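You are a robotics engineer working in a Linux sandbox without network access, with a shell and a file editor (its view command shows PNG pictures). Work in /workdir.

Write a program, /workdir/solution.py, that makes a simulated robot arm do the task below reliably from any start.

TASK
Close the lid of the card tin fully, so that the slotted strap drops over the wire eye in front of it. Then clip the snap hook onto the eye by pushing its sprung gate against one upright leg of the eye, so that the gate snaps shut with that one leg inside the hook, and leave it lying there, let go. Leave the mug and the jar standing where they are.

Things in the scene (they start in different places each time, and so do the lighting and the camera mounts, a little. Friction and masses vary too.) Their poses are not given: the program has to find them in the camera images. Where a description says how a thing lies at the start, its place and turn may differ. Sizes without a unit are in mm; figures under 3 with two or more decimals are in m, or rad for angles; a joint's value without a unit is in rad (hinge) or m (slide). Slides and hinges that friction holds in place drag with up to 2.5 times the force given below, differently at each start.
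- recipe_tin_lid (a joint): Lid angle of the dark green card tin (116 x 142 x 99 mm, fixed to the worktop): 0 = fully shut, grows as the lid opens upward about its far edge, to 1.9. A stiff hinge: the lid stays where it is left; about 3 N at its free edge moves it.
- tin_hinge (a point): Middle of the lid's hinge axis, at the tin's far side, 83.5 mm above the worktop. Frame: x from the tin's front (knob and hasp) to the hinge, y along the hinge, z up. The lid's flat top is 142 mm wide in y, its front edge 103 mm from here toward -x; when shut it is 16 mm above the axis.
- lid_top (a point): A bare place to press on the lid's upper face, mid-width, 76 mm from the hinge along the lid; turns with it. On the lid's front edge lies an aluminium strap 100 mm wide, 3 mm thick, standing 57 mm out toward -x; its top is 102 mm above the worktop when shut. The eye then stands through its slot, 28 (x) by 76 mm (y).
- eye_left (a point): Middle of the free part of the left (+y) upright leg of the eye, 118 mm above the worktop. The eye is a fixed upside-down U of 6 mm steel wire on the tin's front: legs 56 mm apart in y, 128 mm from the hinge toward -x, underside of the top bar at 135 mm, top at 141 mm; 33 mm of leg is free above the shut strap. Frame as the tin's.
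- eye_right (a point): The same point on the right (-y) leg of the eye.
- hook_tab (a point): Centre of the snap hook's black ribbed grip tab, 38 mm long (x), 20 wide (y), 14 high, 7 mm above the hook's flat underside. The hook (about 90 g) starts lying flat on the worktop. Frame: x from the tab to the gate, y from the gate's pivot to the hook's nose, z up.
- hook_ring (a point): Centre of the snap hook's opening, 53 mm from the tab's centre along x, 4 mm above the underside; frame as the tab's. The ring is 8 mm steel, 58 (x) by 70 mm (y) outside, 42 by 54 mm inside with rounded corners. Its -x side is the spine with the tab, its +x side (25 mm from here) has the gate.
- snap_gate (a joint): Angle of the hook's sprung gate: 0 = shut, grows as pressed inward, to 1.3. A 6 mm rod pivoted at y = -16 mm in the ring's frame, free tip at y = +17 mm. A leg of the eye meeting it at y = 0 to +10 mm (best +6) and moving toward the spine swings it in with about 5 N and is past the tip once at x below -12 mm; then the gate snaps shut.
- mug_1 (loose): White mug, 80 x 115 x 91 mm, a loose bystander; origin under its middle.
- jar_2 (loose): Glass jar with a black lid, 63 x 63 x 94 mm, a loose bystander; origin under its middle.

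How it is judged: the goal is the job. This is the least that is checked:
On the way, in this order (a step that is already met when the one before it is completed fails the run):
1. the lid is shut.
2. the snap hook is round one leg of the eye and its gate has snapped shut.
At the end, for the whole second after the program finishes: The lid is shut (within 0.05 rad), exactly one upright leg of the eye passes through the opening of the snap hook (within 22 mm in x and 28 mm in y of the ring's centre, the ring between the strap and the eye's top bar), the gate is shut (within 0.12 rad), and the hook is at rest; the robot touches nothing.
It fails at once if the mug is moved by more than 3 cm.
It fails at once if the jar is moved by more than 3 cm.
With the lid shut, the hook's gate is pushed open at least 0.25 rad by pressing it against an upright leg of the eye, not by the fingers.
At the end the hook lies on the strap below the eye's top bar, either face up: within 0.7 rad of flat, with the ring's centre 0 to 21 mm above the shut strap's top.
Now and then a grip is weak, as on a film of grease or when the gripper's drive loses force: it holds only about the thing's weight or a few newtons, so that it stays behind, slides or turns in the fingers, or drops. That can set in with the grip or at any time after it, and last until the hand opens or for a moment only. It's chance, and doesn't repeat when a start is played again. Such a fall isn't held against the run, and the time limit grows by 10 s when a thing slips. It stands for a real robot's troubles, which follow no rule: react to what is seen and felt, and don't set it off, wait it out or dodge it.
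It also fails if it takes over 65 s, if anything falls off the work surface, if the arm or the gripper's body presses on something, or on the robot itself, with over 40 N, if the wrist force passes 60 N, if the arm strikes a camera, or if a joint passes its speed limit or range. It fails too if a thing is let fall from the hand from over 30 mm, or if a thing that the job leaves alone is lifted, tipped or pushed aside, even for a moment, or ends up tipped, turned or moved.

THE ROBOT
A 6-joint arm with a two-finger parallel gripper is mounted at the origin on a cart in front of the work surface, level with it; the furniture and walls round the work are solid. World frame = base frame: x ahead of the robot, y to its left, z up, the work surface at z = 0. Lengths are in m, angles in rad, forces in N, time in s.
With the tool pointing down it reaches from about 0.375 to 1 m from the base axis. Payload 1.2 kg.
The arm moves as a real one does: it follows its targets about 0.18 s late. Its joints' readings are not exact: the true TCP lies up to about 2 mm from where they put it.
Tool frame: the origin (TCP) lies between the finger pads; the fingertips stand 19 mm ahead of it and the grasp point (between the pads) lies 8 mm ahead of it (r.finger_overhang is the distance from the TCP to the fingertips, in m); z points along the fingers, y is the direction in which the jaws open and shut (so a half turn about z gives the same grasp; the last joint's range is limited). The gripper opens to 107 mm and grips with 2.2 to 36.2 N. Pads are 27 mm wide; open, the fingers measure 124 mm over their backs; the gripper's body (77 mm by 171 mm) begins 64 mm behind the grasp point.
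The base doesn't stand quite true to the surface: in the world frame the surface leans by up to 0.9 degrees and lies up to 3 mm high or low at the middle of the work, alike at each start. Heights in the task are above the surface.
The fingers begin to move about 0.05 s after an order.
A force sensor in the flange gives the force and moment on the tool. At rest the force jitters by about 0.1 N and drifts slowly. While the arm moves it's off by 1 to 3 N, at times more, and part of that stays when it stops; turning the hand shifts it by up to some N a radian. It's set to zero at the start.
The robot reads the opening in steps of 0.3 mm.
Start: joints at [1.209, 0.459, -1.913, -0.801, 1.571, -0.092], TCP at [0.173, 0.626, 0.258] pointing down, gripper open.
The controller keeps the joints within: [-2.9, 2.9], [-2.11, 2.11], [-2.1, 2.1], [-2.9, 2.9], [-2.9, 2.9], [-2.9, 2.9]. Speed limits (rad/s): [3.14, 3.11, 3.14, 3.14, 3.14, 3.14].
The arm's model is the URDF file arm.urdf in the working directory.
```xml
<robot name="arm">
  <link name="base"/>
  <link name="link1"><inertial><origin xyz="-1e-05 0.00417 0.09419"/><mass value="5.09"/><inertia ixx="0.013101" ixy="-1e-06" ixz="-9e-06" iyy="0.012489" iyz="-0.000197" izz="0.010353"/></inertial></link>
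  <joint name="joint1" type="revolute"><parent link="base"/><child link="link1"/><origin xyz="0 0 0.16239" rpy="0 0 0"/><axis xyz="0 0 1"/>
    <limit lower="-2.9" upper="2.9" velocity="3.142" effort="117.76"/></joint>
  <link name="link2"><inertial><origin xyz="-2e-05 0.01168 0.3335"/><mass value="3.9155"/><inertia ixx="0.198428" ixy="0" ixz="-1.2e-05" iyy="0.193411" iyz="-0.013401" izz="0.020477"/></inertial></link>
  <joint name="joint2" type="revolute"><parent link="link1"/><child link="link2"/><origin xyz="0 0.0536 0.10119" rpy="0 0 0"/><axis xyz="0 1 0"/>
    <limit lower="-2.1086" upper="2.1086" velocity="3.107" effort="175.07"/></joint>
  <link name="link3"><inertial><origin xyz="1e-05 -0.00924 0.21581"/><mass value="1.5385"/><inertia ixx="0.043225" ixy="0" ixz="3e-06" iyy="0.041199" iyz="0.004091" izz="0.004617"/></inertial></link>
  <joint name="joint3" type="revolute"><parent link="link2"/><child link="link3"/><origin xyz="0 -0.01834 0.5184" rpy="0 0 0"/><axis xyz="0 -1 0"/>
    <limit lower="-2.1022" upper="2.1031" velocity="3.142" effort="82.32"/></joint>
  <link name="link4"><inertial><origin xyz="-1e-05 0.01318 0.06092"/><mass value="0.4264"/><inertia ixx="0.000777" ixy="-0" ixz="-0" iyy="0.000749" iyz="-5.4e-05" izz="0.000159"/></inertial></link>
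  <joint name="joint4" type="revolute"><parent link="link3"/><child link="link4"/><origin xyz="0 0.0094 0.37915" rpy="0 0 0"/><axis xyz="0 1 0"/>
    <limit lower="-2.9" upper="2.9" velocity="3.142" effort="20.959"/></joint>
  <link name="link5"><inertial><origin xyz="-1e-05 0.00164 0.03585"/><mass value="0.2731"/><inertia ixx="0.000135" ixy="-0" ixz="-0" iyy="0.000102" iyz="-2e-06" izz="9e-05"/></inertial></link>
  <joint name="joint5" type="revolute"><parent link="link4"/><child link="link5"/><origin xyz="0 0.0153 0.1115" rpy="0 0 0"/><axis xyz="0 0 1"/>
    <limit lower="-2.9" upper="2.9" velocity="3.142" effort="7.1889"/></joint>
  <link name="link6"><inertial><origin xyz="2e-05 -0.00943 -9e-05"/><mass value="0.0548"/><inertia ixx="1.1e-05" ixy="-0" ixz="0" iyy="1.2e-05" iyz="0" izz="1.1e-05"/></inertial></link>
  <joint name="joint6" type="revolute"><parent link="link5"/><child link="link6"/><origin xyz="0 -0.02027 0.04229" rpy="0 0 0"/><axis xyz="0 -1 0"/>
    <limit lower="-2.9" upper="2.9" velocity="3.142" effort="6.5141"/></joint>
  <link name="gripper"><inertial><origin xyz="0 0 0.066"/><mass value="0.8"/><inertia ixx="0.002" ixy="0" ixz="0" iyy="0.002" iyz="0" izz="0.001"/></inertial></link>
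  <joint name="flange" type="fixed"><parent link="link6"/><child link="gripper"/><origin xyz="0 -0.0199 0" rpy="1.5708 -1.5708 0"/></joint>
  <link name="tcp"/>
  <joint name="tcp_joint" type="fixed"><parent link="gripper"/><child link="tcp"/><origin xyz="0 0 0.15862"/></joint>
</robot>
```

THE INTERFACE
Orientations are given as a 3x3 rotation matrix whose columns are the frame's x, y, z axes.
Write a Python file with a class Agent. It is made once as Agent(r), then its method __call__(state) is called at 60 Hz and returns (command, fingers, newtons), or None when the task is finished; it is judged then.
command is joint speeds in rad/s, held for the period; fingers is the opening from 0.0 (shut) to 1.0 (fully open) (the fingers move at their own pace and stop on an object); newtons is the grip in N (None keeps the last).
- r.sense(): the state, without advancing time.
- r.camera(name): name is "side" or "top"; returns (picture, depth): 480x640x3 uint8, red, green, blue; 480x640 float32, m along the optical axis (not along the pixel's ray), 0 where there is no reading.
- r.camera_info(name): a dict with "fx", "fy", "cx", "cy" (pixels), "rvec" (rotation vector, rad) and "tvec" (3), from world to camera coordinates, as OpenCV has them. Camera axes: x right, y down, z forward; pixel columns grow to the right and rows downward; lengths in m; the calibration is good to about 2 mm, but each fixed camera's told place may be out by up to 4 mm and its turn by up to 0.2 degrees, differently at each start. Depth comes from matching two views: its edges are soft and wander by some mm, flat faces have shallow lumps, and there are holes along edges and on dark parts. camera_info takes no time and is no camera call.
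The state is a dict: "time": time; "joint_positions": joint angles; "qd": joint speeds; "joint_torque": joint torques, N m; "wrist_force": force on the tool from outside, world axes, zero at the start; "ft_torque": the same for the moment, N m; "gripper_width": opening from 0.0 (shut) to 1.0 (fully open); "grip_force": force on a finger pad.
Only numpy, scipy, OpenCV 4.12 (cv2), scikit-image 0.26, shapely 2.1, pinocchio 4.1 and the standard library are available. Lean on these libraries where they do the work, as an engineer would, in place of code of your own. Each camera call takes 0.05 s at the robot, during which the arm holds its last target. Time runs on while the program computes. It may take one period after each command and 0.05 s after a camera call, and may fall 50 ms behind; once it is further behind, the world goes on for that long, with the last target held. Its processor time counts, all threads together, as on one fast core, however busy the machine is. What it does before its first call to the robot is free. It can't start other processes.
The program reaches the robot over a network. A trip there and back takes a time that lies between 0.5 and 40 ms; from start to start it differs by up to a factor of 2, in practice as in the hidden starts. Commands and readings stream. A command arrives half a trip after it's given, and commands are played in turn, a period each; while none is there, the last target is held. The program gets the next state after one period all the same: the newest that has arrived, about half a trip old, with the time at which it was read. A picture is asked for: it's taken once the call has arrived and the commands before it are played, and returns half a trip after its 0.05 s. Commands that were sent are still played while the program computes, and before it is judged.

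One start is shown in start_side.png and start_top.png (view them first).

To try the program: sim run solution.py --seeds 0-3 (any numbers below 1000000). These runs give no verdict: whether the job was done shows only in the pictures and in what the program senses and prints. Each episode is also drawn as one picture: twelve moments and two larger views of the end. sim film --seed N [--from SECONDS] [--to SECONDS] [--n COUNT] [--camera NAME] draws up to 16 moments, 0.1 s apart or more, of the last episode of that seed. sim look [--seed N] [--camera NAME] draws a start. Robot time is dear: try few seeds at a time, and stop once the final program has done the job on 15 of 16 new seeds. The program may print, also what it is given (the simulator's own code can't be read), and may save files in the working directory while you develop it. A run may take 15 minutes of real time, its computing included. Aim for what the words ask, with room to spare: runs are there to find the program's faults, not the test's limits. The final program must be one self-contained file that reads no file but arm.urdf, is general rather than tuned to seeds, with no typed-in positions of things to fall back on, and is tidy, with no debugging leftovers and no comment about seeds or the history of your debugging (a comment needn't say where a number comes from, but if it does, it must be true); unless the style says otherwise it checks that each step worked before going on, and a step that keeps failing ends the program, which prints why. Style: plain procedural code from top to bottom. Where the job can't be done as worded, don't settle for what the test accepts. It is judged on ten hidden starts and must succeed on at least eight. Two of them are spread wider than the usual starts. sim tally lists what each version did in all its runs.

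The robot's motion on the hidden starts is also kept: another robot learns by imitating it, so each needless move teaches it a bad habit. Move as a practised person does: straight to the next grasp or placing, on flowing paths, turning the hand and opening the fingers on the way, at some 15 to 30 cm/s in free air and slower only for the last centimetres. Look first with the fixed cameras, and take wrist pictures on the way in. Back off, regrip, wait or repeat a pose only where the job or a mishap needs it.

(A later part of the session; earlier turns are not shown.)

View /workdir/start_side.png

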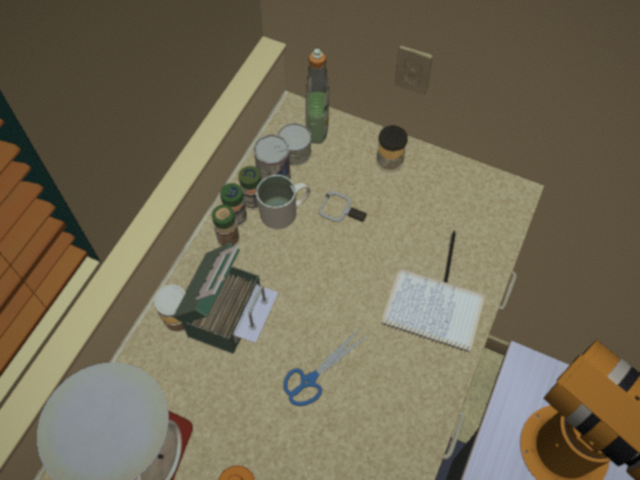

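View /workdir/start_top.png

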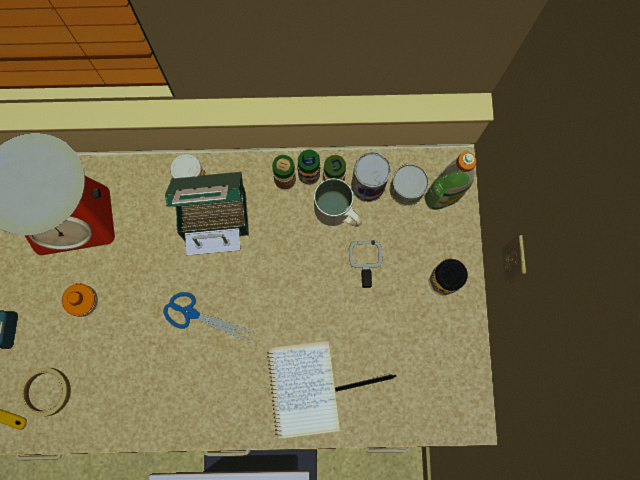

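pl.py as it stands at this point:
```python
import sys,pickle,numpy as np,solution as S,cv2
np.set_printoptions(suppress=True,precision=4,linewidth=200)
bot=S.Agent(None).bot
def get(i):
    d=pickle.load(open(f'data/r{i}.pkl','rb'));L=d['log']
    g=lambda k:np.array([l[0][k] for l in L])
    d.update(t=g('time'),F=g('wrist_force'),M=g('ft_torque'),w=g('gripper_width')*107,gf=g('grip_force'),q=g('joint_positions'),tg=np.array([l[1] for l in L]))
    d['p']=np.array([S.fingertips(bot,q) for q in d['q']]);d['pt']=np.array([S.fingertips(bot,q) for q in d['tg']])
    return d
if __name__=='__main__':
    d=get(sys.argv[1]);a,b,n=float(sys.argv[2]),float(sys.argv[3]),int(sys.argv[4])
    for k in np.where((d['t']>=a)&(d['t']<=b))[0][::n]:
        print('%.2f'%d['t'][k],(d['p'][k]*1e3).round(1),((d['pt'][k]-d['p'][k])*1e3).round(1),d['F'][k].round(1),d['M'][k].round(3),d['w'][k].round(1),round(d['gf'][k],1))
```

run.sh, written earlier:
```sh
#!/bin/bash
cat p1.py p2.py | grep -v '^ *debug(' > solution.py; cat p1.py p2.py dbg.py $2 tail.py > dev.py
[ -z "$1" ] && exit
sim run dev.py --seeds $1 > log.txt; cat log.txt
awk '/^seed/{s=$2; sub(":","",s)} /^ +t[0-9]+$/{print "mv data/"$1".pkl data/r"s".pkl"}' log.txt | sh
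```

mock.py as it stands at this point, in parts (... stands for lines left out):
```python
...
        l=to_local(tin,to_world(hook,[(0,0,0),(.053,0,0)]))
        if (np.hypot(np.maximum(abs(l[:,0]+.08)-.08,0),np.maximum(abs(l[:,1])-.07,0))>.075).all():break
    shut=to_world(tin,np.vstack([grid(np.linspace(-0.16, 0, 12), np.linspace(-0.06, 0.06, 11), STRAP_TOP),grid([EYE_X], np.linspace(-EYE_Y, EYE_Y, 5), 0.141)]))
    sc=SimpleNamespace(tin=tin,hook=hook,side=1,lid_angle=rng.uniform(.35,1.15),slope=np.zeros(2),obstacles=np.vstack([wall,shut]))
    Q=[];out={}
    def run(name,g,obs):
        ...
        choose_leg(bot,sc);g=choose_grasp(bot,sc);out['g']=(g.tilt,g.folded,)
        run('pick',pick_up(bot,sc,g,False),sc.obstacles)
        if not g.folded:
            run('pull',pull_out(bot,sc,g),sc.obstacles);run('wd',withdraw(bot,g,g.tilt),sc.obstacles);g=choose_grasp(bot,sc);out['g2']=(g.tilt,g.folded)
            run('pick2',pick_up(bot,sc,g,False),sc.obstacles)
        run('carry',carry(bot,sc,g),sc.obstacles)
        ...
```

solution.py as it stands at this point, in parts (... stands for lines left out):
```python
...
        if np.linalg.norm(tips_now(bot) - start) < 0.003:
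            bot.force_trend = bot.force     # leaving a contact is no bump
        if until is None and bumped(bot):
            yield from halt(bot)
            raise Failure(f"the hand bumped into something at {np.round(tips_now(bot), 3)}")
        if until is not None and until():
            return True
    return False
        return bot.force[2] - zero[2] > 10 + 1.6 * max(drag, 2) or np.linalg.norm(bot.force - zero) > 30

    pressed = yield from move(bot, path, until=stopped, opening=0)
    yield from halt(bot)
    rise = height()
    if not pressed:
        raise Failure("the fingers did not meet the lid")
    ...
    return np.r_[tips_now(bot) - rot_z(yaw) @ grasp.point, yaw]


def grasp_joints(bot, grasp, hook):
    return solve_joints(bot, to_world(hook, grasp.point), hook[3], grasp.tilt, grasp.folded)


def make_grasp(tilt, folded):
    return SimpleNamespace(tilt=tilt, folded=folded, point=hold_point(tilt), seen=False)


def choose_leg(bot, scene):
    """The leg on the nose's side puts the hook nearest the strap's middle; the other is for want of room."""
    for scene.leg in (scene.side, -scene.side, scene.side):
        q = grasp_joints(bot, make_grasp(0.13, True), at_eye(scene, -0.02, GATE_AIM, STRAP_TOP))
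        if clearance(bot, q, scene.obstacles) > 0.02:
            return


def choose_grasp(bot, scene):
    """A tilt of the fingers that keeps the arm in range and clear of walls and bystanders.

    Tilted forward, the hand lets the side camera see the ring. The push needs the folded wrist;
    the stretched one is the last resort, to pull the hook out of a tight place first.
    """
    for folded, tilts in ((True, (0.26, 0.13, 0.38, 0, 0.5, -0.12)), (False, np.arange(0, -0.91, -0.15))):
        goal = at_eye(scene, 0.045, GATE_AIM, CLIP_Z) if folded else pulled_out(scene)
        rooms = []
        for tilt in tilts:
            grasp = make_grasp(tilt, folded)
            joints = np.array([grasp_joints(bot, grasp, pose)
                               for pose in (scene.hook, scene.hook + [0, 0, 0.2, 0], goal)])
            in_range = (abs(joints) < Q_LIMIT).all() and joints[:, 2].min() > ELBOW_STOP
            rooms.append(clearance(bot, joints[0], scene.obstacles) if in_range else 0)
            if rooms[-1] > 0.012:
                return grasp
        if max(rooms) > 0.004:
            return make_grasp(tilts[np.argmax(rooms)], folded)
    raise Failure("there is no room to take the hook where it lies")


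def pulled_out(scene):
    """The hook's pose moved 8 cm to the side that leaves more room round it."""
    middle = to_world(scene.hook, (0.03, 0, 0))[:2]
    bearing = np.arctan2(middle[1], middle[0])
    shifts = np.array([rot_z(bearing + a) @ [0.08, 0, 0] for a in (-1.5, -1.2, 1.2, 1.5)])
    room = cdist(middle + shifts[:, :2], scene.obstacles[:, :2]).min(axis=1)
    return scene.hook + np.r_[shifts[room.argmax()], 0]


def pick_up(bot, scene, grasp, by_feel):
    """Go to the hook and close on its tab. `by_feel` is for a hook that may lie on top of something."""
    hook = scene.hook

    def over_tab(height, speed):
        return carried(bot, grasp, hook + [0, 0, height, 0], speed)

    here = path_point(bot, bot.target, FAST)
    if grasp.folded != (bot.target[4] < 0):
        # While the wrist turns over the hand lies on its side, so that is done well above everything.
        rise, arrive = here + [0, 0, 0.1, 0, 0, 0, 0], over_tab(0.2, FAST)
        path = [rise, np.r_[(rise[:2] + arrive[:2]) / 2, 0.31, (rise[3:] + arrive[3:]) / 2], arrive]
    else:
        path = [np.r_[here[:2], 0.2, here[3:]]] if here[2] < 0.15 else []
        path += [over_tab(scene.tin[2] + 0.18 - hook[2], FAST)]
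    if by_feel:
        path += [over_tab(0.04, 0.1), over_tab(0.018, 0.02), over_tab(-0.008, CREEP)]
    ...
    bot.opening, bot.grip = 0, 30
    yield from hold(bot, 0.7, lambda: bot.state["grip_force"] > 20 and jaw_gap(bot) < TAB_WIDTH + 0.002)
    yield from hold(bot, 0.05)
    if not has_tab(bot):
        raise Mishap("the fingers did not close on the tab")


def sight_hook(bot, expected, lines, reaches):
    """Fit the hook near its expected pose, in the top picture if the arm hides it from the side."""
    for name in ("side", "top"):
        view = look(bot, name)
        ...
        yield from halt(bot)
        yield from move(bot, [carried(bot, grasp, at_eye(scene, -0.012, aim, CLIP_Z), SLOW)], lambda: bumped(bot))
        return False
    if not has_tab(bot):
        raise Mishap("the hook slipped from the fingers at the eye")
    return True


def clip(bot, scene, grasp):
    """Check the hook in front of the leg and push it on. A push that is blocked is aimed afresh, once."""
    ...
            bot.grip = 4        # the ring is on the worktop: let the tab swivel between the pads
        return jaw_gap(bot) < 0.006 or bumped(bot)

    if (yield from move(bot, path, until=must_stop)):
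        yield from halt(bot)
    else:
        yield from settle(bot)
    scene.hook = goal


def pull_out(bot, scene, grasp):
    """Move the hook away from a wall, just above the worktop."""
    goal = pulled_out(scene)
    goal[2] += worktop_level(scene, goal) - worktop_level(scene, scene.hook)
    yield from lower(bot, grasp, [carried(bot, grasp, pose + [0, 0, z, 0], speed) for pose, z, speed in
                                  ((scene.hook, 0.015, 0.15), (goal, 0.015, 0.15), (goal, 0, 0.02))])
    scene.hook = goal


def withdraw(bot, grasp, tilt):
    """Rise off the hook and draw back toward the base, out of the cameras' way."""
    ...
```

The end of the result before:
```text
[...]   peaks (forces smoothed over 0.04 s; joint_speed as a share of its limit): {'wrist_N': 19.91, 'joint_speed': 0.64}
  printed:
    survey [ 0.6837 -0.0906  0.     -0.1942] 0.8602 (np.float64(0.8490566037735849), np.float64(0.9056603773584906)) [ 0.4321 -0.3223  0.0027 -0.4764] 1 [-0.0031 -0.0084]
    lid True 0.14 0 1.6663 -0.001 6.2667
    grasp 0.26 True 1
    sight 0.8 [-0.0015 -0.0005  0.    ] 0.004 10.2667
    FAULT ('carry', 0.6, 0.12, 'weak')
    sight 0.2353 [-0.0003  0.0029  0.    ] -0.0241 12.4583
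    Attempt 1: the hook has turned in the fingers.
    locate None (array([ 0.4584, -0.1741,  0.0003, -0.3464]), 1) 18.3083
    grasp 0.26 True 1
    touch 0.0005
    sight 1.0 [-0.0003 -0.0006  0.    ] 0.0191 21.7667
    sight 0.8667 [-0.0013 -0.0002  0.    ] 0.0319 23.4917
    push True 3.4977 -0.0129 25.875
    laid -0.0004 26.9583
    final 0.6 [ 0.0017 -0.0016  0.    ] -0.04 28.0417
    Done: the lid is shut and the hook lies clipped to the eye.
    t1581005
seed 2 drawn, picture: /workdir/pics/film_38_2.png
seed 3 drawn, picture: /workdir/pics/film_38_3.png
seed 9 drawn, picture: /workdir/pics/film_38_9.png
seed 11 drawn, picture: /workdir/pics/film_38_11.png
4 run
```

```bash
cd /workdir; python3 pl.py 9 9.7 11.2 4; python3 pl.py 11 14.8 17.2 10; sim tally | tail -4
```

```text
9.70 [ 431.5 -193.6   12.8] [-0.4  0.2 -5.3] [-3.1  5.2  0.1] [-0.005  0.199 -0.028] 49.9 0.0
9.77 [ 431.5 -193.6   10.9] [-0.4  0.3 -4.2] [-3.4  5.1  0.2] [-0.005  0.209 -0.015] 49.9 0.0
9.83 [ 431.5 -193.6    9.3] [-0.4  0.3 -3. ] [-3.5  5.   0.2] [-0.006  0.208 -0.01 ] 49.9 0.0
9.90 [ 431.5 -193.6    8.1] [-0.4  0.3 -1.8] [-2.9  5.1  0.5] [-0.007  0.212 -0.011] 49.9 0.0
9.97 [ 431.5 -193.6    7.3] [-0.4  0.2 -0.9] [-3.3  5.5 -0.3] [ 0.     0.219 -0.011] 49.9 0.0
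10.03 [ 431.4 -193.5    6.8] [-0.3  0.2 -0.5] [-2.8  5.1 -0.2] [-0.01   0.221 -0.019] 49.6 0.0
10.10 [ 431.5 -193.6    6.7] [-0.4  0.3 -0.3] [-3.2  5.1  0.1] [ 0.011  0.208 -0.028] 41.4 0.0
10.17 [ 431.5 -193.6    6.6] [-0.4  0.3 -0.2] [-3.5  5.1  0.1] [-0.005  0.209 -0.015] 29.0 0.0
10.23 [ 431.5 -193.5    6.6] [-0.4  0.2 -0.2] [-3.3  5.4  0.2] [ 0.051  0.195 -0.003] 19.9 29.6
10.36 [ 431.5 -193.5    6.5] [-0.4  0.2  0.2] [-3.1  5.1  0.6] [0.004 0.131 0.003] 19.9 29.6
10.43 [ 431.5 -193.6    6.5] [-0.3  0.2  2.5] [-3.3  5.5  0.1] [-0.007  0.195 -0.003] 19.9 16.8
10.49 [ 431.4 -193.6    6.5] [-0.3  0.3  6.3] [-2.9  5.4 -0.1] [-0.019  0.198 -0.   ] 19.9 3.7
10.56 [ 431.2 -193.4    7. ] [-0.1  0.2 11.8] [-3.   5.3 -0.9] [-0.034  0.231 -0.029] 19.9 3.3
10.62 [ 430.9 -193.2    9.1] [ 0.   0.1 19.6] [-3.2  4.8 -1.5] [-0.019  0.234 -0.032] 19.9 3.2
10.69 [ 430.7 -193.1   13.5] [-0.1  0.4 28.4] [-3.6  4.4 -1.7] [-0.013  0.233 -0.017] 19.9 3.2
10.76 [ 430.5 -192.9   20.6] [-0.1  0.5 24.8] [-3.3  4.7 -0.6] [ 0.01   0.228 -0.014] 11.4 0.0
10.82 [ 430.2 -192.6   31. ] [  0.3  -0.3 -10.3] [-3.2  5.5 -0.5] [ 0.012  0.231 -0.018] 2.8 0.0
10.89 [ 431.6 -193.4   38.8] [ -1.1   0.5 -18.2] [-2.9  5.   2.6] [-0.017  0.121 -0.02 ] 1.0 0.0
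10.96 [ 432.8 -194.3   35.1] [ -2.4   1.4 -14.4] [-2.7  5.   0.7] [-0.028  0.168 -0.02 ] 9.3 0.0
11.03 [ 431.8 -193.7   27.5] [-1.4  0.8 -6.9] [-3.3  5.2 -0.9] [ 0.007  0.227 -0.018] 22.0 0.0
11.09 [ 430.7 -192.9   22.2] [-0.2  0.  -1.5] [-3.5  5.4 -0.2] [ 0.017  0.226 -0.016] 35.2 0.0
11.16 [ 430.2 -192.7   20.2] [ 0.2 -0.2  1.5] [-3.8  5.1 -0.4] [ 0.006  0.22  -0.016] 40.3 0.0
14.81 [ 517.5 -195.    83.5] [-8.   3.7 -6.9] [-1.1  4.1 -0.5] [ 0.215  0.575 -0.053] 19.7 30.0
14.97 [ 510.6 -191.9   77.7] [-9.2  3.7 -5. ] [-0.1  3.4 -0.2] [ 0.205  0.569 -0.039] 19.7 30.0
15.14 [ 503.2 -189.    73.8] [-9.9  3.8 -6.4] [-0.6  3.3  0.4] [ 0.192  0.541 -0.035] 19.7 30.0
15.31 [ 495.3 -185.9   68.5] [-9.7  3.6 -8. ] [-0.2  3.6 -0. ] [ 0.173  0.498 -0.034] 19.7 30.0
15.47 [ 487.4 -183.1   61.7] [-9.   3.5 -9.6] [-0.4  3.  -0.2] [ 0.176  0.483 -0.052] 19.7 30.0
15.64 [ 480.1 -180.4   53.6] [ -7.7   3.1 -11.1] [1.4 3.2 0.6] [ 0.154  0.442 -0.042] 19.7 30.0
15.81 [ 474.  -178.1   44.1] [ -5.7   2.3 -11.8] [0.6 2.8 0.4] [ 0.133  0.403 -0.036] 19.7 30.0
15.97 [ 469.5 -176.3   33.9] [ -3.8   1.5 -10.8] [ 1.2  3.2 -0.3] [ 0.128  0.367 -0.035] 19.7 30.0
16.14 [ 466.7 -175.2   24.8] [-2.6  1.  -9. ] [1.2 2.5 1.4] [ 0.059  0.206 -0.03 ] 19.9 4.0
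16.31 [ 464.8 -174.5   17.2] [-1.8  0.7 -7. ] [1.5 2.8 1.6] [ 0.051  0.212 -0.038] 19.9 4.0
16.48 [ 463.5 -174.1   11.3] [-1.2  0.5 -4.8] [0.8 2.5 0.9] [ 0.04   0.188 -0.023] 19.9 4.0
16.64 [ 462.8 -173.8    7.2] [-0.8  0.4 -2.3] [1.5 3.  1.3] [ 0.005  0.161 -0.026] 19.9 4.0
16.81 [ 462.6 -173.7    5.7] [-0.6  0.3 -0.9] [1.6 2.7 0.3] [ 0.039  0.183 -0.035] 21.5 0.0
16.98 [ 462.3 -173.6    4.9] [-0.3  0.2  0.9] [1.9 2.8 0.7] [ 0.043  0.194 -0.034] 40.6 0.0
17.14 [ 461.9 -173.4    5.4] [-1.3  0.5 13.7] [1.7 2.4 0.5] [ 0.054  0.196 -0.031] 41.9 0.0
version 8, dev.py: 4 runs, on seeds 7,9-11; peak wrist force 33 N, highest fall 85 mm, largest shift of a thing to be left alone 0 mm
version 9, dev.py: 4 runs, on seeds 3,7,9,11; peak wrist force 26 N, highest fall 5 mm, largest shift of a thing to be left alone 0 mm
version 10, dev.py: 4 runs, on seeds 2-3,9,11; peak wrist force 31 N, highest fall 0 mm, largest shift of a thing to be left alone 0 mm
The program as it stands hasn't run.
```

```bash
cd /workdir; python3 - <<'E'
s=open('p2.py').read()
def rep(a,b):
    global s
    assert a in s,a
    s=s.replace(a,b)
a=s.index('def grasp_joints');b=s.index('def pick_up')
s=s[:a]+'''def make_grasp(tilt, folded):
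    return SimpleNamespace(tilt=tilt, folded=folded, point=hold_point(tilt), seen=False)


def room_for(bot, scene, grasp, hook):
    """The arm's clearance when it holds the hook at a pose; 0 if the joints do not reach there."""
    try:
        q = solve_joints(bot, to_world(hook, grasp.point), hook[3], grasp.tilt, grasp.folded)
    except Failure:
        return 0
    return clearance(bot, q, scene.obstacles) if (abs(q) < Q_LIMIT).all() and q[2] > ELBOW_STOP else 0


def choose_leg(bot, scene):
    """The leg on the nose's side puts the hook nearest the strap's middle; the other is for want of room."""
    rooms = {}
    for scene.leg in (scene.side, -scene.side):
        clipped = at_eye(scene, -0.02, GATE_AIM, STRAP_TOP)
        rooms[scene.leg] = min(room_for(bot, scene, make_grasp(0.13, True), clipped), 0.02)
    scene.leg = max(rooms, key=rooms.get)


def choose_grasp(bot, scene):
    """A tilt of the fingers that keeps the arm in range and clear of walls and bystanders.

    Tilted forward, the hand lets the side camera see the ring. The push needs the folded wrist;
    the stretched one is the last resort, to pull the hook out of a tight place first.
    """
    for folded, tilts in ((True, (0.26, 0.13, 0.38, 0, 0.5, -0.12)), (False, np.arange(0, -0.91, -0.15))):
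        goal = at_eye(scene, 0.045, GATE_AIM, CLIP_Z) if folded else pulled_out(bot, scene)
        rooms = []
        for tilt in tilts:
            grasp = make_grasp(tilt, folded)
            rooms.append(min(room_for(bot, scene, grasp, pose)
                             for pose in (scene.hook, scene.hook + [0, 0, 0.2, 0], goal)))
            if rooms[-1] > 0.012:
                return grasp
        if max(rooms) > 0.004:
            return make_grasp(tilts[np.argmax(rooms)], folded)
    raise Failure("there is no room to take the hook where it lies")


def pulled_out(bot, scene):
    """The hook's pose moved sideways to where there is most room to take it with the folded wrist."""
    bearing = np.arctan2(scene.hook[1], scene.hook[0])
    poses = [scene.hook + np.r_[rot_z(bearing + turn) @ [length, 0, 0], 0]
             for turn in (1.5, 1.1, -1.1, -1.5) for length in (0.07, 0.11)]

    def room(pose):
        beside = cdist(to_world(pose, RING_POINTS)[:, :2], scene.clutter).min()
        return min(beside, max(room_for(bot, scene, make_grasp(tilt, True), pose) for tilt in (0, 0.26)))

    goal = max(poses, key=room)
    goal[2] = worktop_level(scene, goal)
    return goal


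'''+s[b:]
rep('''    goal = pulled_out(scene)
    goal[2] += worktop_level(scene, goal) - worktop_level(scene, scene.hook)
''','''    goal = pulled_out(bot, scene)
''')
rep('''(goal, 0, 0.02))])
    scene.hook = goal
''','''(goal, 0, 0.02))])
    yield from withdraw(bot, grasp, grasp.tilt)
    scene.hook = goal
''')
rep('''        yield from halt(bot)
        raise Mishap("the hook caught on something" if has_tab(bot) else "the hook slipped from the fingers")
''','''        if not has_tab(bot):
            yield from settle(bot)
            raise Mishap("the hook slipped in the fingers")
        yield from halt(bot)
        raise Mishap("the hook caught on something")
''')
rep('''    if (yield from move(bot, path, until=must_stop)):
        yield from halt(bot)
    else:
        yield from settle(bot)
''','''    if (yield from move(bot, path, until=must_stop)) and bumped(bot):
        yield from halt(bot)
    yield from settle(bot)
''')
a=s.index('def job');b=s.index('class Agent')
s=s[:a]+'''def lies_clipped(bot, scene, laid):
    """Whether a picture shows the hook on the eye, about where it was let go."""
    view, seen, share = sight_hook(bot, laid, HOOK_LINES, (3, 2))
    debug('final', share, to_local(laid, seen[:3]), seen[3] - laid[3], bot.state['time'])
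    return share is not None and share > 0.45 and shows_tab(view, seen) and is_clipped(scene, seen)


def job(bot):
    scene = survey(bot)
    yield from shut_lid(bot, scene)
    had_mishap = False
    for _ in range(ATTEMPTS):
        choose_leg(bot, scene)
        grasp = choose_grasp(bot, scene)
        debug('grasp', grasp.tilt, grasp.folded, scene.leg)
        try:
            yield from pick_up(bot, scene, grasp, by_feel=had_mishap)
            if not grasp.folded:
                yield from pull_out(bot, scene, grasp)
                continue
            sight_ring(bot, grasp)
            yield from carry(bot, scene, grasp)
            yield from clip(bot, scene, grasp)
            laid = yield from lay_on_strap(bot, scene, grasp)
            yield from withdraw(bot, grasp, max(grasp.tilt, 0.26))
            if lies_clipped(bot, scene, laid):
                break
        except Mishap as mishap:
            print(f"Mishap: {mishap}.")
            if jaw_gap(bot) > 0.006 and held_pose(bot, grasp)[2] > scene.hook[2] + 0.008:
                yield from put_back(bot, scene, grasp)
            yield from let_go(bot)
            yield from withdraw(bot, grasp, grasp.tilt)
        had_mishap = True
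        yield from locate_hook(bot, scene, grasp)
        if is_clipped(scene, scene.hook):
            break
    else:
        raise Failure(f"the hook is not on the eye after {ATTEMPTS} attempts")
    print("Done: the lid is shut and the hook lies clipped to the eye.")


'''+s[b:]
open('p2.py','w').write(s)
s=open('mock.py').read().replace("obstacles=np.vstack([wall,shut]))","obstacles=np.vstack([wall,shut]),clutter=np.vstack([wall,shut])[:,:2])").replace(";run('wd',withdraw(bot,g,g.tilt),sc.obstacles)","");open('mock.py','w').write(s)
E
OMP_NUM_THREADS=1 python3 mock.py 150 | grep -E "FAIL|, [0-4]\)"; ./run.sh 3 f1.py; sed -n '/--- the arm/,$p' solution.py
```

```text
12 [0.67 0.09 0.   0.23] 1.09 [ 0.59 -0.34  0.    0.41] {'lid': (5.4, 59), 'g': (np.float64(0.0), False), 'pick': (3.4, 39), 'pull': (2.6, 39), 'g2': (0.5, True), 'pick2': (3.9, 4), 'carry': (2.2, 4), 'push': (1.1, 89), 'wd2': (0.9, 89)}
61 [ 0.7   0.17  0.   -0.08] 1.1 [ 0.57 -0.35  0.    0.68] {'lid': (5.4, 37), 'g': (np.float64(0.0), False), 'pick': (3.6, 38), 'pull': (2.6, 34), 'g2': (np.float64(0.0), False), 'pick2': (2.0, 42), 'carry': (2.8, 0), 'push': (0.1, 0), 'wd2': (0.9, 0)}
139 FAIL there is no room to take the hook where it lies [ 0.64 -0.11  0.    0.11] [ 0.41 -0.36  0.    0.59] ['lid'] None
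seed 3: ran (42.59 s, 0.67 s of it while the program computed)
  peaks (forces smoothed over 0.04 s; joint_speed as a share of its limit): {'wrist_N': 27.45, 'joint_speed': 0.64}
  printed:
    survey [ 0.6521 -0.0342  0.     -0.2166] 0.5834 (np.float64(0.9339622641509434), np.float64(0.9150943396226415)) [ 0.4867 -0.2934  0.0033  0.4612] 1 [-0.0023 -0.0113]
    lid True 0.29 0 6.187 -0.0019 6.225
    grasp -0.45 False 1
    grasp 0.13 True 1
    sight 1.0 [-0.0007  0.0005  0.    ] 0.0222 15.825
    FAULT ('push', 0.95, 0.3, 'open')
    sight 1.0 [ 0.0017 -0.0011  0.    ] -0.0307 18.0167
    push False 1.6206 0.0088 19.475
    Mishap: the hook slipped from the fingers at the eye.
    locate None (array([ 0.435 ,  0.0276, -0.002 , -0.0001]), 1) 20.775
    grasp 0.26 True 1
    touch 0.0062
    sight 0.8947 [-0.0001  0.0004  0.    ] 0.0796 23.8667
    sight 0.6111 [0.0025 0.002  0.    ] -0.0189 25.325
    push False 0 0.0531 25.9333
    Mishap: the gate did not meet the leg.
    locate None (array([ 0.4403,  0.1599, -0.0033,  0.3528]), 1) 31.5
    grasp 0.26 True 1
    touch 0.0019
    sight 1.0 [ 0.0004 -0.0011  0.    ] 0.0138 34.975
    sight 1.0 [0.0008 0.0015 0.    ] 0.0288 36.6333
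    push True 2.9491 -0.0128 38.975
    laid -0.0002 40.025
    final 0.6897 [ 0.0002 -0.003   0.    ] 0.037 41.0917
    Done: the lid is shut and the hook lies clipped to the eye.
    t1418906
seed 3 drawn, picture: /workdir/pics/film_39_3.png
1 run
# ---------------------------------------------------------------- the arm

def tool_pose(bot, q):
    pin.framesForwardKinematics(bot.model, bot.data, q)
    return bot.data.oMf[bot.tcp].copy()


def jacobian(bot, q):
    return pin.computeFrameJacobian(bot.model, bot.data, q, bot.tcp, pin.LOCAL_WORLD_ALIGNED)


def fingertips(bot, q):
    return tool_pose(bot, q).act(np.array([0, 0, TIP_AHEAD]))


def solve_joints(bot, tips, yaw, tilt, folded):
    """Joints that put the fingertips at a point, the jaws across `yaw`, the fingers tilted along it.

    With the wrist stretched out the hand cannot point down near the base; there it is `folded` back.
    """
    bearing = np.arctan2(tips[1], tips[0])
    turn = wrap(yaw - bearing)
    if folded:
        down, q = np.diag([-1., 1, -1]), np.array([bearing, 0.6, -1.8, 2.3, -np.pi / 2, -turn])
    else:
        down, q = np.diag([1., -1, -1]), np.array([bearing, 0.6, -1.8, -0.8, np.pi / 2, -turn])
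    rotation = rot_z(yaw) @ rot_y(-tilt) @ down
    for _ in range(30):
        error = np.r_[tips - TIP_AHEAD * rotation[:, 2] - tool_pose(bot, q).translation,
                      pin.log3(rotation @ tool_pose(bot, q).rotation.T)]
        if abs(error).max() < 1e-5:
            return q
        q = q + np.clip(np.linalg.solve(jacobian(bot, q), error), -0.4, 0.4)
    raise Failure(f"the hand cannot reach {np.round(tips, 3)}")


def clearance(bot, q, obstacles):
    """Least distance of the hand and of joint 4's housing from things that stand up to the given points."""
    hand, wrist = tool_pose(bot, q), bot.data.oMi[4]

    def nearby(frame, offsets):
        points = obstacles[np.linalg.norm(obstacles[:, :2] - frame.translation[:2], axis=1) < 0.22]
        points = np.vstack([np.minimum(points, [np.inf, np.inf, frame.translation[2] + z]) for z in offsets])
        return (points - frame.translation) @ frame.rotation

    points = nearby(hand, (0.04, 0.06, 0.1, 0.15))
    gaps = [np.linalg.norm(np.maximum(abs(points - centre) - half, 0), axis=1) for centre, half in HAND_BOXES]
    x, y, z = nearby(wrist, (0,)).T
    gaps.append(np.hypot(np.maximum(np.hypot(x, z) - WRIST_RADIUS, 0), y - np.clip(y, *WRIST_SPAN)))
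    return np.concatenate(gaps).min(initial=0.1)


def path_point(bot, q, speed):
    """Path coordinates: fingertips, the wrist link's pitch, the last two joints, and the speed."""
    return np.r_[fingertips(bot, q), q[1] - q[2] + q[3], q[4:], speed]


def waypoint(bot, tips, yaw, tilt, speed, folded=True):
    return path_point(bot, solve_joints(bot, np.asarray(tips), yaw, tilt, folded), speed)


def plan(bot, waypoints):
    """Joint targets, one per period, along a spline that rounds off the corners at the waypoints."""
    controls = np.array([path_point(bot, bot.target, waypoints[0][-1]), *waypoints])
    degree = min(2, len(controls) - 1)
    spans = len(controls) - degree
    knots = np.r_[np.zeros(degree), np.arange(spans + 1), np.full(degree, spans)]
    path = BSpline(knots, controls, degree)(np.linspace(0, spans, 20 * spans + 21))

    keep_pitch = np.vstack([np.eye(3), [0, -1, 1], np.zeros((2, 3))])
    q, joints = bot.target.copy(), []
    for point in path:
        q = np.r_[q[:3], point[3] - q[1] + q[2], point[4:6]]
        for _ in range(3):
            inverse = keep_pitch @ np.linalg.inv(jacobian(bot, q)[:3] @ keep_pitch)
            q = q + inverse @ (point[:3] - fingertips(bot, q))
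            if q[2] < ELBOW_STOP:       # too near the base: bow the path outward
                outward = inverse @ [np.cos(q[0]), np.sin(q[0]), 0]
                q = q + outward * (ELBOW_STOP - q[2]) / outward[2]
        joints.append(q)
    joints = np.array(joints)
    if not (abs(joints) < Q_LIMIT).all():
        raise Failure(f"the way to {np.round(path[-1, :3], 3)} is out of the arm's reach")

    # A radian of the busiest joint counts as 0.14 m, which keeps the joints below 2 rad/s.
    steps = np.maximum(np.linalg.norm(np.diff(path[:, :3], axis=0), axis=1),
                       0.14 * abs(np.diff(joints, axis=0)).max(axis=1)) + 1e-9
    speed = path[:, -1].copy()
    speed[[0, -1]] = 0
    for i in range(len(steps)):
        speed[i + 1] = min(speed[i + 1], np.sqrt(speed[i] ** 2 + 2 * ACCELERATION * steps[i]))
    for i in reversed(range(len(steps))):
        speed[i] = min(speed[i], np.sqrt(speed[i + 1] ** 2 + 2 * ACCELERATION * steps[i]))
    times = np.r_[0, np.cumsum(2 * steps / (speed[:-1] + speed[1:]))]
    ticks = np.arange(-3 * DT, times[-1] + 4 * DT, DT)
    targets = np.column_stack([np.interp(ticks, times, joint) for joint in joints.T])
    return ndimage.uniform_filter1d(targets, 7, axis=0, mode="nearest")


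def step(bot, target):
    """One control period; the new state arrives in bot.state."""
    command, bot.target = (target - bot.target) / DT, target
    bot.state = yield command, bot.opening / JAW_RANGE, bot.grip
    bot.force = 0.5 * (bot.force + bot.state["wrist_force"])
    bot.force_trend = 0.94 * bot.force_trend + 0.06 * bot.force


def tips_now(bot):
    return fingertips(bot, bot.state["joint_positions"])


def jaw_gap(bot):
    return bot.state["gripper_width"] * JAW_RANGE


def has_tab(bot):
    return abs(jaw_gap(bot) - TAB_WIDTH) < 0.004


def bumped(bot):
    """A sudden force. The sensor's offset changes with the pose, but only slowly."""
    return np.linalg.norm(bot.force - bot.force_trend) > 12


def hold(bot, seconds, until=lambda: False):
    """Keep the target. Returns True if `until` ended the wait early."""
    for _ in range(round(seconds / DT)):
        if until():
            return True
        yield from step(bot, bot.target)
    return False


def settle(bot):
    """Let the arm catch up with its target."""
    yield from hold(bot, 0.4, lambda: np.linalg.norm(tips_now(bot) - fingertips(bot, bot.target)) < 0.0015)


def halt(bot):
    """Take back the target's lead over the arm, so that it does not press on."""
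    goal = np.array(bot.state["joint_positions"])
    count = 2 + int(abs(goal - bot.target).max() / (1.5 * DT))
    for target in np.linspace(bot.target, goal, count + 1)[1:]:
        yield from step(bot, target)


def move(bot, waypoints, until=None, opening=None):
    """Follow a path, setting the jaws' opening on the way. Returns True if `until` ended it early.

    Without `until` the path is meant to be free, and a bump ends the program.
    """
    targets, start = plan(bot, waypoints), tips_now(bot)
    for i, target in enumerate(targets):
        if opening is not None and i == len(targets) // 3:
            bot.opening = opening
        yield from step(bot, target)
        if np.linalg.norm(tips_now(bot) - start) < 0.003:
            bot.force_trend = bot.force     # leaving a contact is no bump
        if until is None and bumped(bot):
            yield from halt(bot)
            raise Failure(f"the hand bumped into something at {np.round(tips_now(bot), 3)}")
        if until is not None and until():
            return True
    return False


def look(bot, name):
    return make_view(bot.cameras[name], *bot.r.camera(name))


# ---------------------------------------------------------------- the steps

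def find_obstacles(views, tin):
    """Points on everything that stands up from the worktop, with the tin as it is when shut."""
    for view in views:
        view.depth = cv2.medianBlur(view.depth, 5)
    points = np.vstack([cloud(view, 4).reshape(-1, 3) for view in views])
    points = points[(points[:, 0] > 0.22) & (points[:, 2] > 0.04) & (points[:, 2] < 0.5)]
    local = to_local(tin, points)
    of_tin = (abs(local[:, 0] + 0.07) < 0.11) & (abs(local[:, 1]) < 0.1)
    shut_tin = np.vstack([grid(np.linspace(-0.103, 0, 9), np.linspace(-0.071, 0.071, 11), STRAP_TOP),
                          grid(np.linspace(-0.16, -0.11, 5), np.linspace(-0.05, 0.05, 9), STRAP_TOP),
                          grid([EYE_X], np.linspace(-EYE_Y, EYE_Y, 5), 0.141)])
    return np.vstack([points[~of_tin], to_world(tin, shut_tin)])


def find_clutter(view, hook):
    """(x, y) of the places where something other than the hook covers the worktop, flat things too."""
    places = np.stack(np.meshgrid(np.arange(0.25, 0.8, 0.005), np.arange(-0.5, 0.4, 0.005), [0]), axis=-1)[:, :, 0]
    red, green, blue = cv2.split(sample(view.log, project(view, places)) - view.camera.worktop)
    places = places[(abs(blue - red) > 0.18) | (abs(green) > 0.35)]
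    x, y, _ = to_local(hook, places).T
    return places[(abs(x - 0.032) > 0.06) | (abs(y) > 0.044), :2]


def survey(bot):
    """Find the tin, its lid angle, the worktop's slope, the hook, and whatever else stands about."""
    views = [look(bot, name) for name in bot.cameras]
    for view in views:
        view.camera.plane, view.camera.worktop = find_worktop(view)
    guess = search_tin(views)
    fits, shares = zip(*[fit_tin(view, guess, 0) for view in views])
    if max(shares) < 0.6:
        raise Failure("the tin was not recognised")
    good = [fit for fit, share in zip(fits, shares) if share >= 0.6]
    x, y, yaw, angle = np.mean(good, axis=0)
    # The cameras' told places are a few mm out. Shift them so that both see the tin at the same place.
    for view, fit, share in zip(views, fits, shares):
        if share >= 0.6:
            view.camera.centre[:2] += [x, y] - fit[:2]
    tin = np.array([x, y, 0, yaw])
    scene = SimpleNamespace(tin=tin, lid_angle=angle,
                            slope=np.mean([view.camera.plane[:2] for view in views], axis=0))

    found = find_hook(views, 0)
    if found is None:
        raise Failure("the hook was not found")
    scene.hook, scene.side = found
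    scene.hook[2] = worktop_level(scene, scene.hook)
    scene.obstacles = find_obstacles(views, tin)
    scene.clutter = find_clutter(views[0], scene.hook)
    return scene


def worktop_level(scene, place):
    return scene.tin[2] + scene.slope @ (place[:2] - scene.tin[:2])


def shut_lid(bot, scene):
    """Come in from above, and swing the lid down with the closed fingertips until it stops."""
    tin, angle = scene.tin, scene.lid_angle
    shut = to_world(tin, on_lid((-0.07, 0, LID_H), 0))
    lean = max(0.04, angle - 0.95)      # the hand's body stays behind the strap of a steep lid
    while solve_joints(bot, shut, tin[3], -lean, folded=False)[2] < -2.02 and lean < 0.9:
        lean += 0.05

    for across in (0, -0.02, 0.02, -0.04, 0.04, -0.05):
        q = solve_joints(bot, shut + rot_z(tin[3]) @ [0.02, across, 0], tin[3], -lean, folded=False)
        if clearance(bot, q, scene.obstacles) > 0.03:
            break

    def over_lid(a, gap, speed):
        # The tips' front corner keeps short of the strap's rear edge until it has lifted above it.
        along = np.interp(lean - a, [0.18, 0.35], [-0.062, -0.074])
        tips = on_lid((along, across, LID_H + gap + PAD_HALF * abs(np.sin(a - lean))), a)
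        return waypoint(bot, to_world(tin, tips), tin[3], -lean, speed, folded=False)

    start, ready = tips_now(bot), over_lid(angle, 0.022, 0.12)
    above = np.r_[ready[:2], on_lid((-0.16, 0, STRAP_H), angle)[2] + 0.09]
    first, last = np.arctan2(start[1], start[0]), np.arctan2(above[1], above[0])
    # The cameras see little of the way in, where tall things stand: swing over it high up.
    path = [waypoint(bot, rot_z(first + share * (last - first)) @ [np.hypot(*start[:2]), 0, 0.38],
                     first + share * (tin[3] - first), -share * lean, FAST, folded=False) for share in (0.1, 0.5)]
    path += [waypoint(bot, above, tin[3], -lean, FAST, folded=False), ready]
    path += [over_lid(a, 0, 0.09) for a in np.linspace(angle, min(0.2, angle / 2), 4)]
    path += [over_lid(0.07, 0, 0.018), over_lid(0, 0, CREEP), over_lid(0, -0.014, CREEP)]
    zero, drag = bot.force, 0

    def height():
        return tips_now(bot)[2] - PAD_HALF * np.sin(lean) - shut[2]

    def stopped():
        nonlocal zero, drag
        if tips_now(bot)[2] > ready[2]:
            zero = bot.force_trend
            return bumped(bot)
        if height() > 0.009:
            drag = bot.force_trend[2] - zero[2]
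        return bot.force[2] - zero[2] > 10 + 1.6 * max(drag, 2) or np.linalg.norm(bot.force - zero) > 30

    pressed = yield from move(bot, path, until=stopped, opening=0)
    yield from halt(bot)
    rise = height()
    if not pressed:
        raise Failure("the fingers did not meet the lid")
    if rise > 0.007:
        raise Failure(f"the hand was stopped {1000 * rise:.0f} mm above the shut lid's level")
    # The touch tells the heights better than the cameras do.
    scene.tin[2] += rise
    scene.hook[2] += rise
    for camera in bot.cameras.values():
        camera.centre[2] += rise


def hold_point(tilt):
    """Where the fingertips take the tab, in the hook's frame, with their lower corner clear of the ground."""
    return np.array([0.002, 0, 0.001 + PAD_HALF * abs(np.sin(tilt))])


def at_eye(scene, x, y, z):
    """The hook's pose that has the leg at (x, y toward the nose) from the ring's centre, at a height."""
< truncated lines 326-409 >
... 0, 0.1, 0, 0, 0, 0], over_tab(0.2, FAST)
        path = [rise, np.r_[(rise[:2] + arrive[:2]) / 2, 0.31, (rise[3:] + arrive[3:]) / 2], arrive]
    else:
        path = [np.r_[here[:2], 0.2, here[3:]]] if here[2] < 0.15 else []
        path += [over_tab(scene.tin[2] + 0.18 - hook[2], FAST)]
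    if by_feel:
        path += [over_tab(0.04, 0.1), over_tab(0.018, 0.02), over_tab(-0.008, CREEP)]
    else:
        path += [over_tab(0.04, 0.18), over_tab(0.008, 0.03), over_tab(0, 0.015)]

    def touching():
        return tips_now(bot)[2] < hook[2] + 0.03 and bot.force[2] - bot.force_trend[2] > 3

    if (yield from move(bot, path, until=lambda: touching() or bumped(bot), opening=0.05)):
        yield from halt(bot)
        level = held_pose(bot, grasp)[2] + 0.002
        if level > hook[2] + 0.025:
            raise Failure(f"the hand bumped into something at {np.round(tips_now(bot), 3)}")
        hook[2] = level
        yield from move(bot, [over_tab(0, SLOW)], until=lambda: False)
    else:
        yield from hold(bot, 0.08)
    bot.opening, bot.grip = 0, 30
    yield from hold(bot, 0.7, lambda: bot.state["grip_force"] > 20 and jaw_gap(bot) < TAB_WIDTH + 0.002)
    yield from hold(bot, 0.05)
    if not has_tab(bot):
        raise Mishap("the fingers did not close on the tab")


def sight_hook(bot, expected, lines, reaches):
    """Fit the hook near its expected pose, in the top picture if the arm hides it from the side."""
    for name in ("side", "top"):
        view = look(bot, name)
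        seen, share = fit_hook(view, expected, lines, reaches, least=0.35)
        if share is not None:
            break
    return view, seen, share


def sight_ring(bot, grasp):
    """Compare the ring in a picture with where the arm has it, and correct the grasp for that.

    The same camera placed the eye, so its own error drops out. Returns False if the hook has slipped.
    """
    expected = held_pose(bot, grasp)
    _, seen, share = sight_hook(bot, expected, RING_LINES, (3, 2) if grasp.seen else (5, 3, 2))
    shift = to_local(expected, to_world(seen, (RING_X + 0.01, 0, 0))) - (RING_X + 0.01, 0, 0)
    if share is None:
        return True
    if share < 0.45 or np.linalg.norm(shift) > (0.008 if grasp.seen else 0.013):
        return False
    grasp.point, grasp.seen = grasp.point - shift, True
    return True


def carry(bot, scene, grasp):
    """Lift the hook and bring it round the tin's corner to stand off in front of the leg."""
    goal = at_eye(scene, STAND_OFF, GATE_AIM, CLIP_Z)
    start = held_pose(bot, grasp)
    (x, y, z), (goal_x, goal_y, _) = to_local(scene.tin, [start[:3], goal[:3]])

    def via(place, yaw, speed):
        return carried(bot, grasp, np.r_[to_world(scene.tin, place), yaw], speed)

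    ring = to_local(scene.tin, to_world(start, RING_POINTS))
    if z > STRAP_TOP / 2:                                               # on the tin: back out first
        path = [via((x, y, CLIP_Z), start[3], SLOW), via((goal_x, y, CLIP_Z), start[3], 0.1)]
    elif ((ring[:, 0] > -0.168) & (abs(ring[:, 1]) < 0.062)).any():     # under the strap: likewise
        out = x - max(ring[:, 0].max() + 0.175, 0)
        path = [via((x, y, z + 0.025), start[3], 0.1), via((out, y, z + 0.025), start[3], 0.1),
                via((out, y, CLIP_Z), start[3], 0.2)]
    else:
        path = [via((x, y, CLIP_Z + 0.015), start[3], FAST)]
        if abs(y - goal_y) > 0.1:
            path += [via((goal_x, goal_y + 0.08 * np.sign(y), CLIP_Z + 0.005), goal[3], FAST)]
    if (yield from move(bot, path + [carried(bot, grasp, goal, 0.2)], lambda: bumped(bot) or not has_tab(bot))):
        if not has_tab(bot):
            yield from settle(bot)
            raise Mishap("the hook slipped in the fingers")
        yield from halt(bot)
        raise Mishap("the hook caught on something")


def leg_depth(bot, scene, grasp):
    """The leg's x from the ring's centre."""
    return EYE_X - RING_X - to_local(scene.tin, held_pose(bot, grasp)[:3])[0]


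def push_gate(bot, scene, grasp, aim):
    """Push the gate against the leg. Returns True if it was felt to give way and snap shut."""
    zero, peak, snapped = bot.force_trend, 0, False

    def done():
        nonlocal peak, snapped
        load, depth = np.linalg.norm((bot.force - zero)[:2]), leg_depth(bot, scene, grasp)
        if depth < 0.038:
            peak = max(peak, load)
        snapped |= depth < 0.008 and peak > 1.6 and load < 0.4 * peak
        missed = depth < 0.012 and peak < 1
        blocked = np.linalg.norm(bot.force - zero) > 10
        return (snapped and depth < -0.012) or missed or blocked or jaw_gap(bot) < 0.012

    stages = [(0.045, 0, 0.08), (0.028, 0, SLOW), (0, 0.002, 0.03), (-0.012, 0.004, 0.015), (-0.027, 0.004, CREEP)]
    yield from move(bot, [carried(bot, grasp, at_eye(scene, x, aim + y, CLIP_Z), speed)
                          for x, y, speed in stages], until=done)
    yield from halt(bot)
    if jaw_gap(bot) < 0.012:
        raise Mishap("the hook slipped from the fingers at the eye")
    if peak < 1:
        raise Mishap("the gate did not meet the leg")
    return snapped and leg_depth(bot, scene, grasp) < -0.01


def back_off(bot, scene, grasp, aim):
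    """Draw the hook back from the leg. Returns False if the leg holds it: it is clipped on after all."""
    ahead = rot_z(scene.tin[3])[:, 0]

    def held_back():
        return (bot.force - bot.force_free) @ ahead > 6

    path = [carried(bot, grasp, at_eye(scene, x, aim, CLIP_Z), 0.05) for x in (STAND_OFF - 0.02, STAND_OFF)]
    if (yield from move(bot, path, until=held_back)):
        yield from halt(bot)
        yield from move(bot, [carried(bot, grasp, at_eye(scene, -0.012, aim, CLIP_Z), SLOW)], lambda: bumped(bot))
        return False
    if not has_tab(bot):
        raise Mishap("the hook slipped from the fingers at the eye")
    return True


def clip(bot, scene, grasp):
    """Check the hook in front of the leg and push it on. A push that is blocked is aimed afresh, once."""
    aim = GATE_AIM
    for _ in range(2):
        yield from settle(bot)
        if not sight_ring(bot, grasp):
            raise Mishap("the hook has turned in the fingers")
        bot.force_free = bot.force_trend
        if (yield from push_gate(bot, scene, grasp, aim)):
            return
        depth = leg_depth(bot, scene, grasp)
        if not (yield from back_off(bot, scene, grasp, aim)):
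            return
        aim += -0.004 if depth > 0.02 else 0.004    # stopped early by the nose, or late by the wide-open gate
    raise Mishap("the gate did not let the leg in")


def lower(bot, grasp, path):
    """Follow a path down until the hook is borne, and open the fingers."""
    yield from move(bot, path, until=lambda: bot.force[2] - bot.force_trend[2] > 2.5)
    yield from halt(bot)
    yield from let_go(bot)


def let_go(bot):
    bot.opening = 0.042
    yield from hold(bot, 0.5, lambda: jaw_gap(bot) > 0.032)


def lay_on_strap(bot, scene, grasp):
    """Lower the clipped hook onto the strap and let go. Returns where it should now lie."""
    hook = held_pose(bot, grasp)
    hook[2] = scene.tin[2] + STRAP_TOP
    yield from lower(bot, grasp, [carried(bot, grasp, hook + [0, 0, z, 0], speed)
                                  for z, speed in ((0.005, 0.03), (0.002, 0.009), (-0.008, 0.009))])
    return hook


def free_place(bot, scene, grasp):
    """The nearest pose on bare worktop where there is room to lay the hook down and take it again."""
    here, clutter, standing = held_pose(bot, grasp), KDTree(scene.clutter), KDTree(scene.obstacles[:, :2])
    poses = [np.r_[rot_z(bearing) @ [reach, 0, 0], bearing]
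             for reach in np.arange(0.41, 0.6, 0.02) for bearing in np.arange(-0.6, 0.4, 0.04)]
    footprint = np.vstack([RING_POINTS, HOLE_POINTS, TAB_POINTS, BESIDE_TAB_POINTS])
    for pose in sorted(poses, key=lambda pose: np.linalg.norm(pose[:2] - here[:2])):
        pose[2] = worktop_level(scene, pose)
        points = to_world(pose, footprint)[:, :2]
        if clutter.query(points)[0].min() > 0.015 and standing.query(points)[0].min() > 0.04:
            joints = [on_arc(bot, grasp, pose, angle) for angle in (0, 0.7, 1.4)]
            if all(q[2] > ELBOW_STOP and clearance(bot, q, scene.obstacles) > 0.02 for q in joints):
                return pose
    raise Failure("there is no free place to lay the hook down")


def on_arc(bot, grasp, hook, angle, above=0):
    """Joints for holding the tab of a hook that is tipped up about its gate from a lying pose.

    The hand tilts further forward with the angle, so that a hook that hangs straight down points ahead.
    """
    tips = to_world(hook, grasp.point + GATE_X * np.array([1 - np.cos(angle), 0, np.sin(angle)]))
    return solve_joints(bot, tips + [0, 0, above], hook[3], grasp.tilt + 0.36 * angle, grasp.folded)


def put_back(bot, scene, grasp):
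    """Lay down a hook that may hang askew in the fingers, along an arc that swings it level on its gate."""
    goal, here = free_place(bot, scene, grasp), held_pose(bot, grasp)
    (x, y, _), (_, goal_y, _) = to_local(scene.tin, [here[:3], goal[:3]])
    x = min(x, EYE_X - STAND_OFF - RING_X)      # pass in front of the tin
    sides = (y, np.clip(goal_y, -0.14, 0.14)) if abs(y) < 0.14 else ()
    path = [carried(bot, grasp, np.r_[to_world(scene.tin, (x, side, CLIP_Z)), here[3]], 0.15) for side in sides]
    path += [path_point(bot, on_arc(bot, grasp, goal, 1.4, above=0.04), 0.15)]
    path += [path_point(bot, on_arc(bot, grasp, goal, angle), speed)
             for angle, speed in ((1.4, 0.05), (1.05, 0.06), (0.7, 0.07), (0.35, 0.07), (0, 0.02))]

    def must_stop():
        if tips_now(bot)[2] < goal[2] + 0.1 and bot.force[2] - bot.force_trend[2] > 2:
            bot.grip = 4        # the ring is on the worktop: let the tab swivel between the pads
        return jaw_gap(bot) < 0.006 or bumped(bot)

    if (yield from move(bot, path, until=must_stop)) and bumped(bot):
        yield from halt(bot)
    yield from settle(bot)
    scene.hook = goal


def pull_out(bot, scene, grasp):
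    """Move the hook away from a wall, just above the worktop."""
    goal = pulled_out(bot, scene)
    yield from lower(bot, grasp, [carried(bot, grasp, pose + [0, 0, z, 0], speed) for pose, z, speed in
                                  ((scene.hook, 0.015, 0.15), (goal, 0.015, 0.15), (goal, 0, 0.02))])
    yield from withdraw(bot, grasp, grasp.tilt)
    scene.hook = goal


def withdraw(bot, grasp, tilt):
    """Rise off the hook and draw back toward the base, out of the cameras' way."""
    here = path_point(bot, bot.target, 0.2)
    back = np.r_[here[:2] * np.clip(0.38 / np.hypot(*here[:2]), 0.88, 1), max(here[2] + 0.07, 0.17)]
    yield from move(bot, [here + [0, 0, 0.04, 0, 0, 0, 0],
                          waypoint(bot, back, held_pose(bot, grasp)[3], tilt, FAST, grasp.folded)])
    yield from settle(bot)


def is_clipped(scene, hook):
    """Whether a hook at this pose lies on the strap with one leg inside, deep enough to be past the gate."""
    legs = to_local(hook, to_world(scene.tin, [(EYE_X, y, 0) for y in (-EYE_Y, EYE_Y)])) - (RING_X, 0, 0)
    inside = (legs[:, 0] > -0.03) & (legs[:, 0] < -0.005) & (abs(legs[:, 1]) < 0.027)
    return hook[2] > scene.tin[2] + STRAP_TOP / 2 and inside.sum() == 1


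def locate_hook(bot, scene, grasp):
    """Find the hook on the tin or on the worktop, swinging the arm aside if it hides it."""
    def over_tin(places):
        x, y, _ = to_local(scene.tin, places).T
        return (abs(x + 0.12) < 0.09) & (abs(y) < 0.09)

    def on_worktop(places):
        return within_reach(places) & (KDTree(scene.obstacles[:, :2]).query(places[:, :2])[0] > 0.015)

    level = worktop_level(scene, tips_now(bot))
    for bearing in (None, 0.45, -0.55):
        if bearing is not None:
            yield from move(bot, [waypoint(bot, rot_z(bearing) @ [0.42, 0, 0.22], bearing, 0.13, FAST)]
                            if grasp.folded else
                            [waypoint(bot, rot_z(bearing) @ [0.55, 0, 0.3], bearing, -0.4, FAST, folded=False)])
            yield from settle(bot)
        views = [look(bot, name) for name in bot.cameras]
        found = (find_hook(views, scene.tin[2] + STRAP_TOP, over_tin)
                 or find_hook(views, level, on_worktop))
        if found is not None:
            scene.hook, scene.side = found
            return
    raise Failure("the hook is nowhere to be seen")


def lies_clipped(bot, scene, laid):
    """Whether a picture shows the hook on the eye, about where it was let go."""
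    view, seen, share = sight_hook(bot, laid, HOOK_LINES, (3, 2))
    return share is not None and share > 0.45 and shows_tab(view, seen) and is_clipped(scene, seen)


def job(bot):
    scene = survey(bot)
    yield from shut_lid(bot, scene)
    had_mishap = False
    for _ in range(ATTEMPTS):
        choose_leg(bot, scene)
        grasp = choose_grasp(bot, scene)
        try:
            yield from pick_up(bot, scene, grasp, by_feel=had_mishap)
            if not grasp.folded:
                yield from pull_out(bot, scene, grasp)
                continue
            sight_ring(bot, grasp)
            yield from carry(bot, scene, grasp)
            yield from clip(bot, scene, grasp)
            laid = yield from lay_on_strap(bot, scene, grasp)
            yield from withdraw(bot, grasp, max(grasp.tilt, 0.26))
            if lies_clipped(bot, scene, laid):
                break
        except Mishap as mishap:
            print(f"Mishap: {mishap}.")
            if jaw_gap(bot) > 0.006 and held_pose(bot, grasp)[2] > scene.hook[2] + 0.008:
                yield from put_back(bot, scene, grasp)
            yield from let_go(bot)
            yield from withdraw(bot, grasp, grasp.tilt)
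        had_mishap = True
        yield from locate_hook(bot, scene, grasp)
        if is_clipped(scene, scene.hook):
            break
    else:
        raise Failure(f"the hook is not on the eye after {ATTEMPTS} attempts")
    print("Done: the lid is shut and the hook lies clipped to the eye.")


class Agent:
    def __init__(self, r):
        model = pin.buildModelFromUrdf("arm.urdf")
        self.bot = SimpleNamespace(r=r, model=model, data=model.createData(), tcp=model.getFrameId("tcp"),
                                   opening=JAW_RANGE, grip=20, force=np.zeros(3), force_trend=np.zeros(3))
        self.steps = None

    def __call__(self, state):
        try:
            if self.steps is not None:
                return self.steps.send(state)
            self.bot.state, self.bot.target = state, np.array(state["joint_positions"])
            self.bot.cameras = {name: make_camera(self.bot.r.camera_info(name)) for name in ("top", "side")}
            self.steps = job(self.bot)
            return next(self.steps)
        except Failure as failure:
            print(f"Stopped: {failure}.")
        except StopIteration:
            pass
        return None
```

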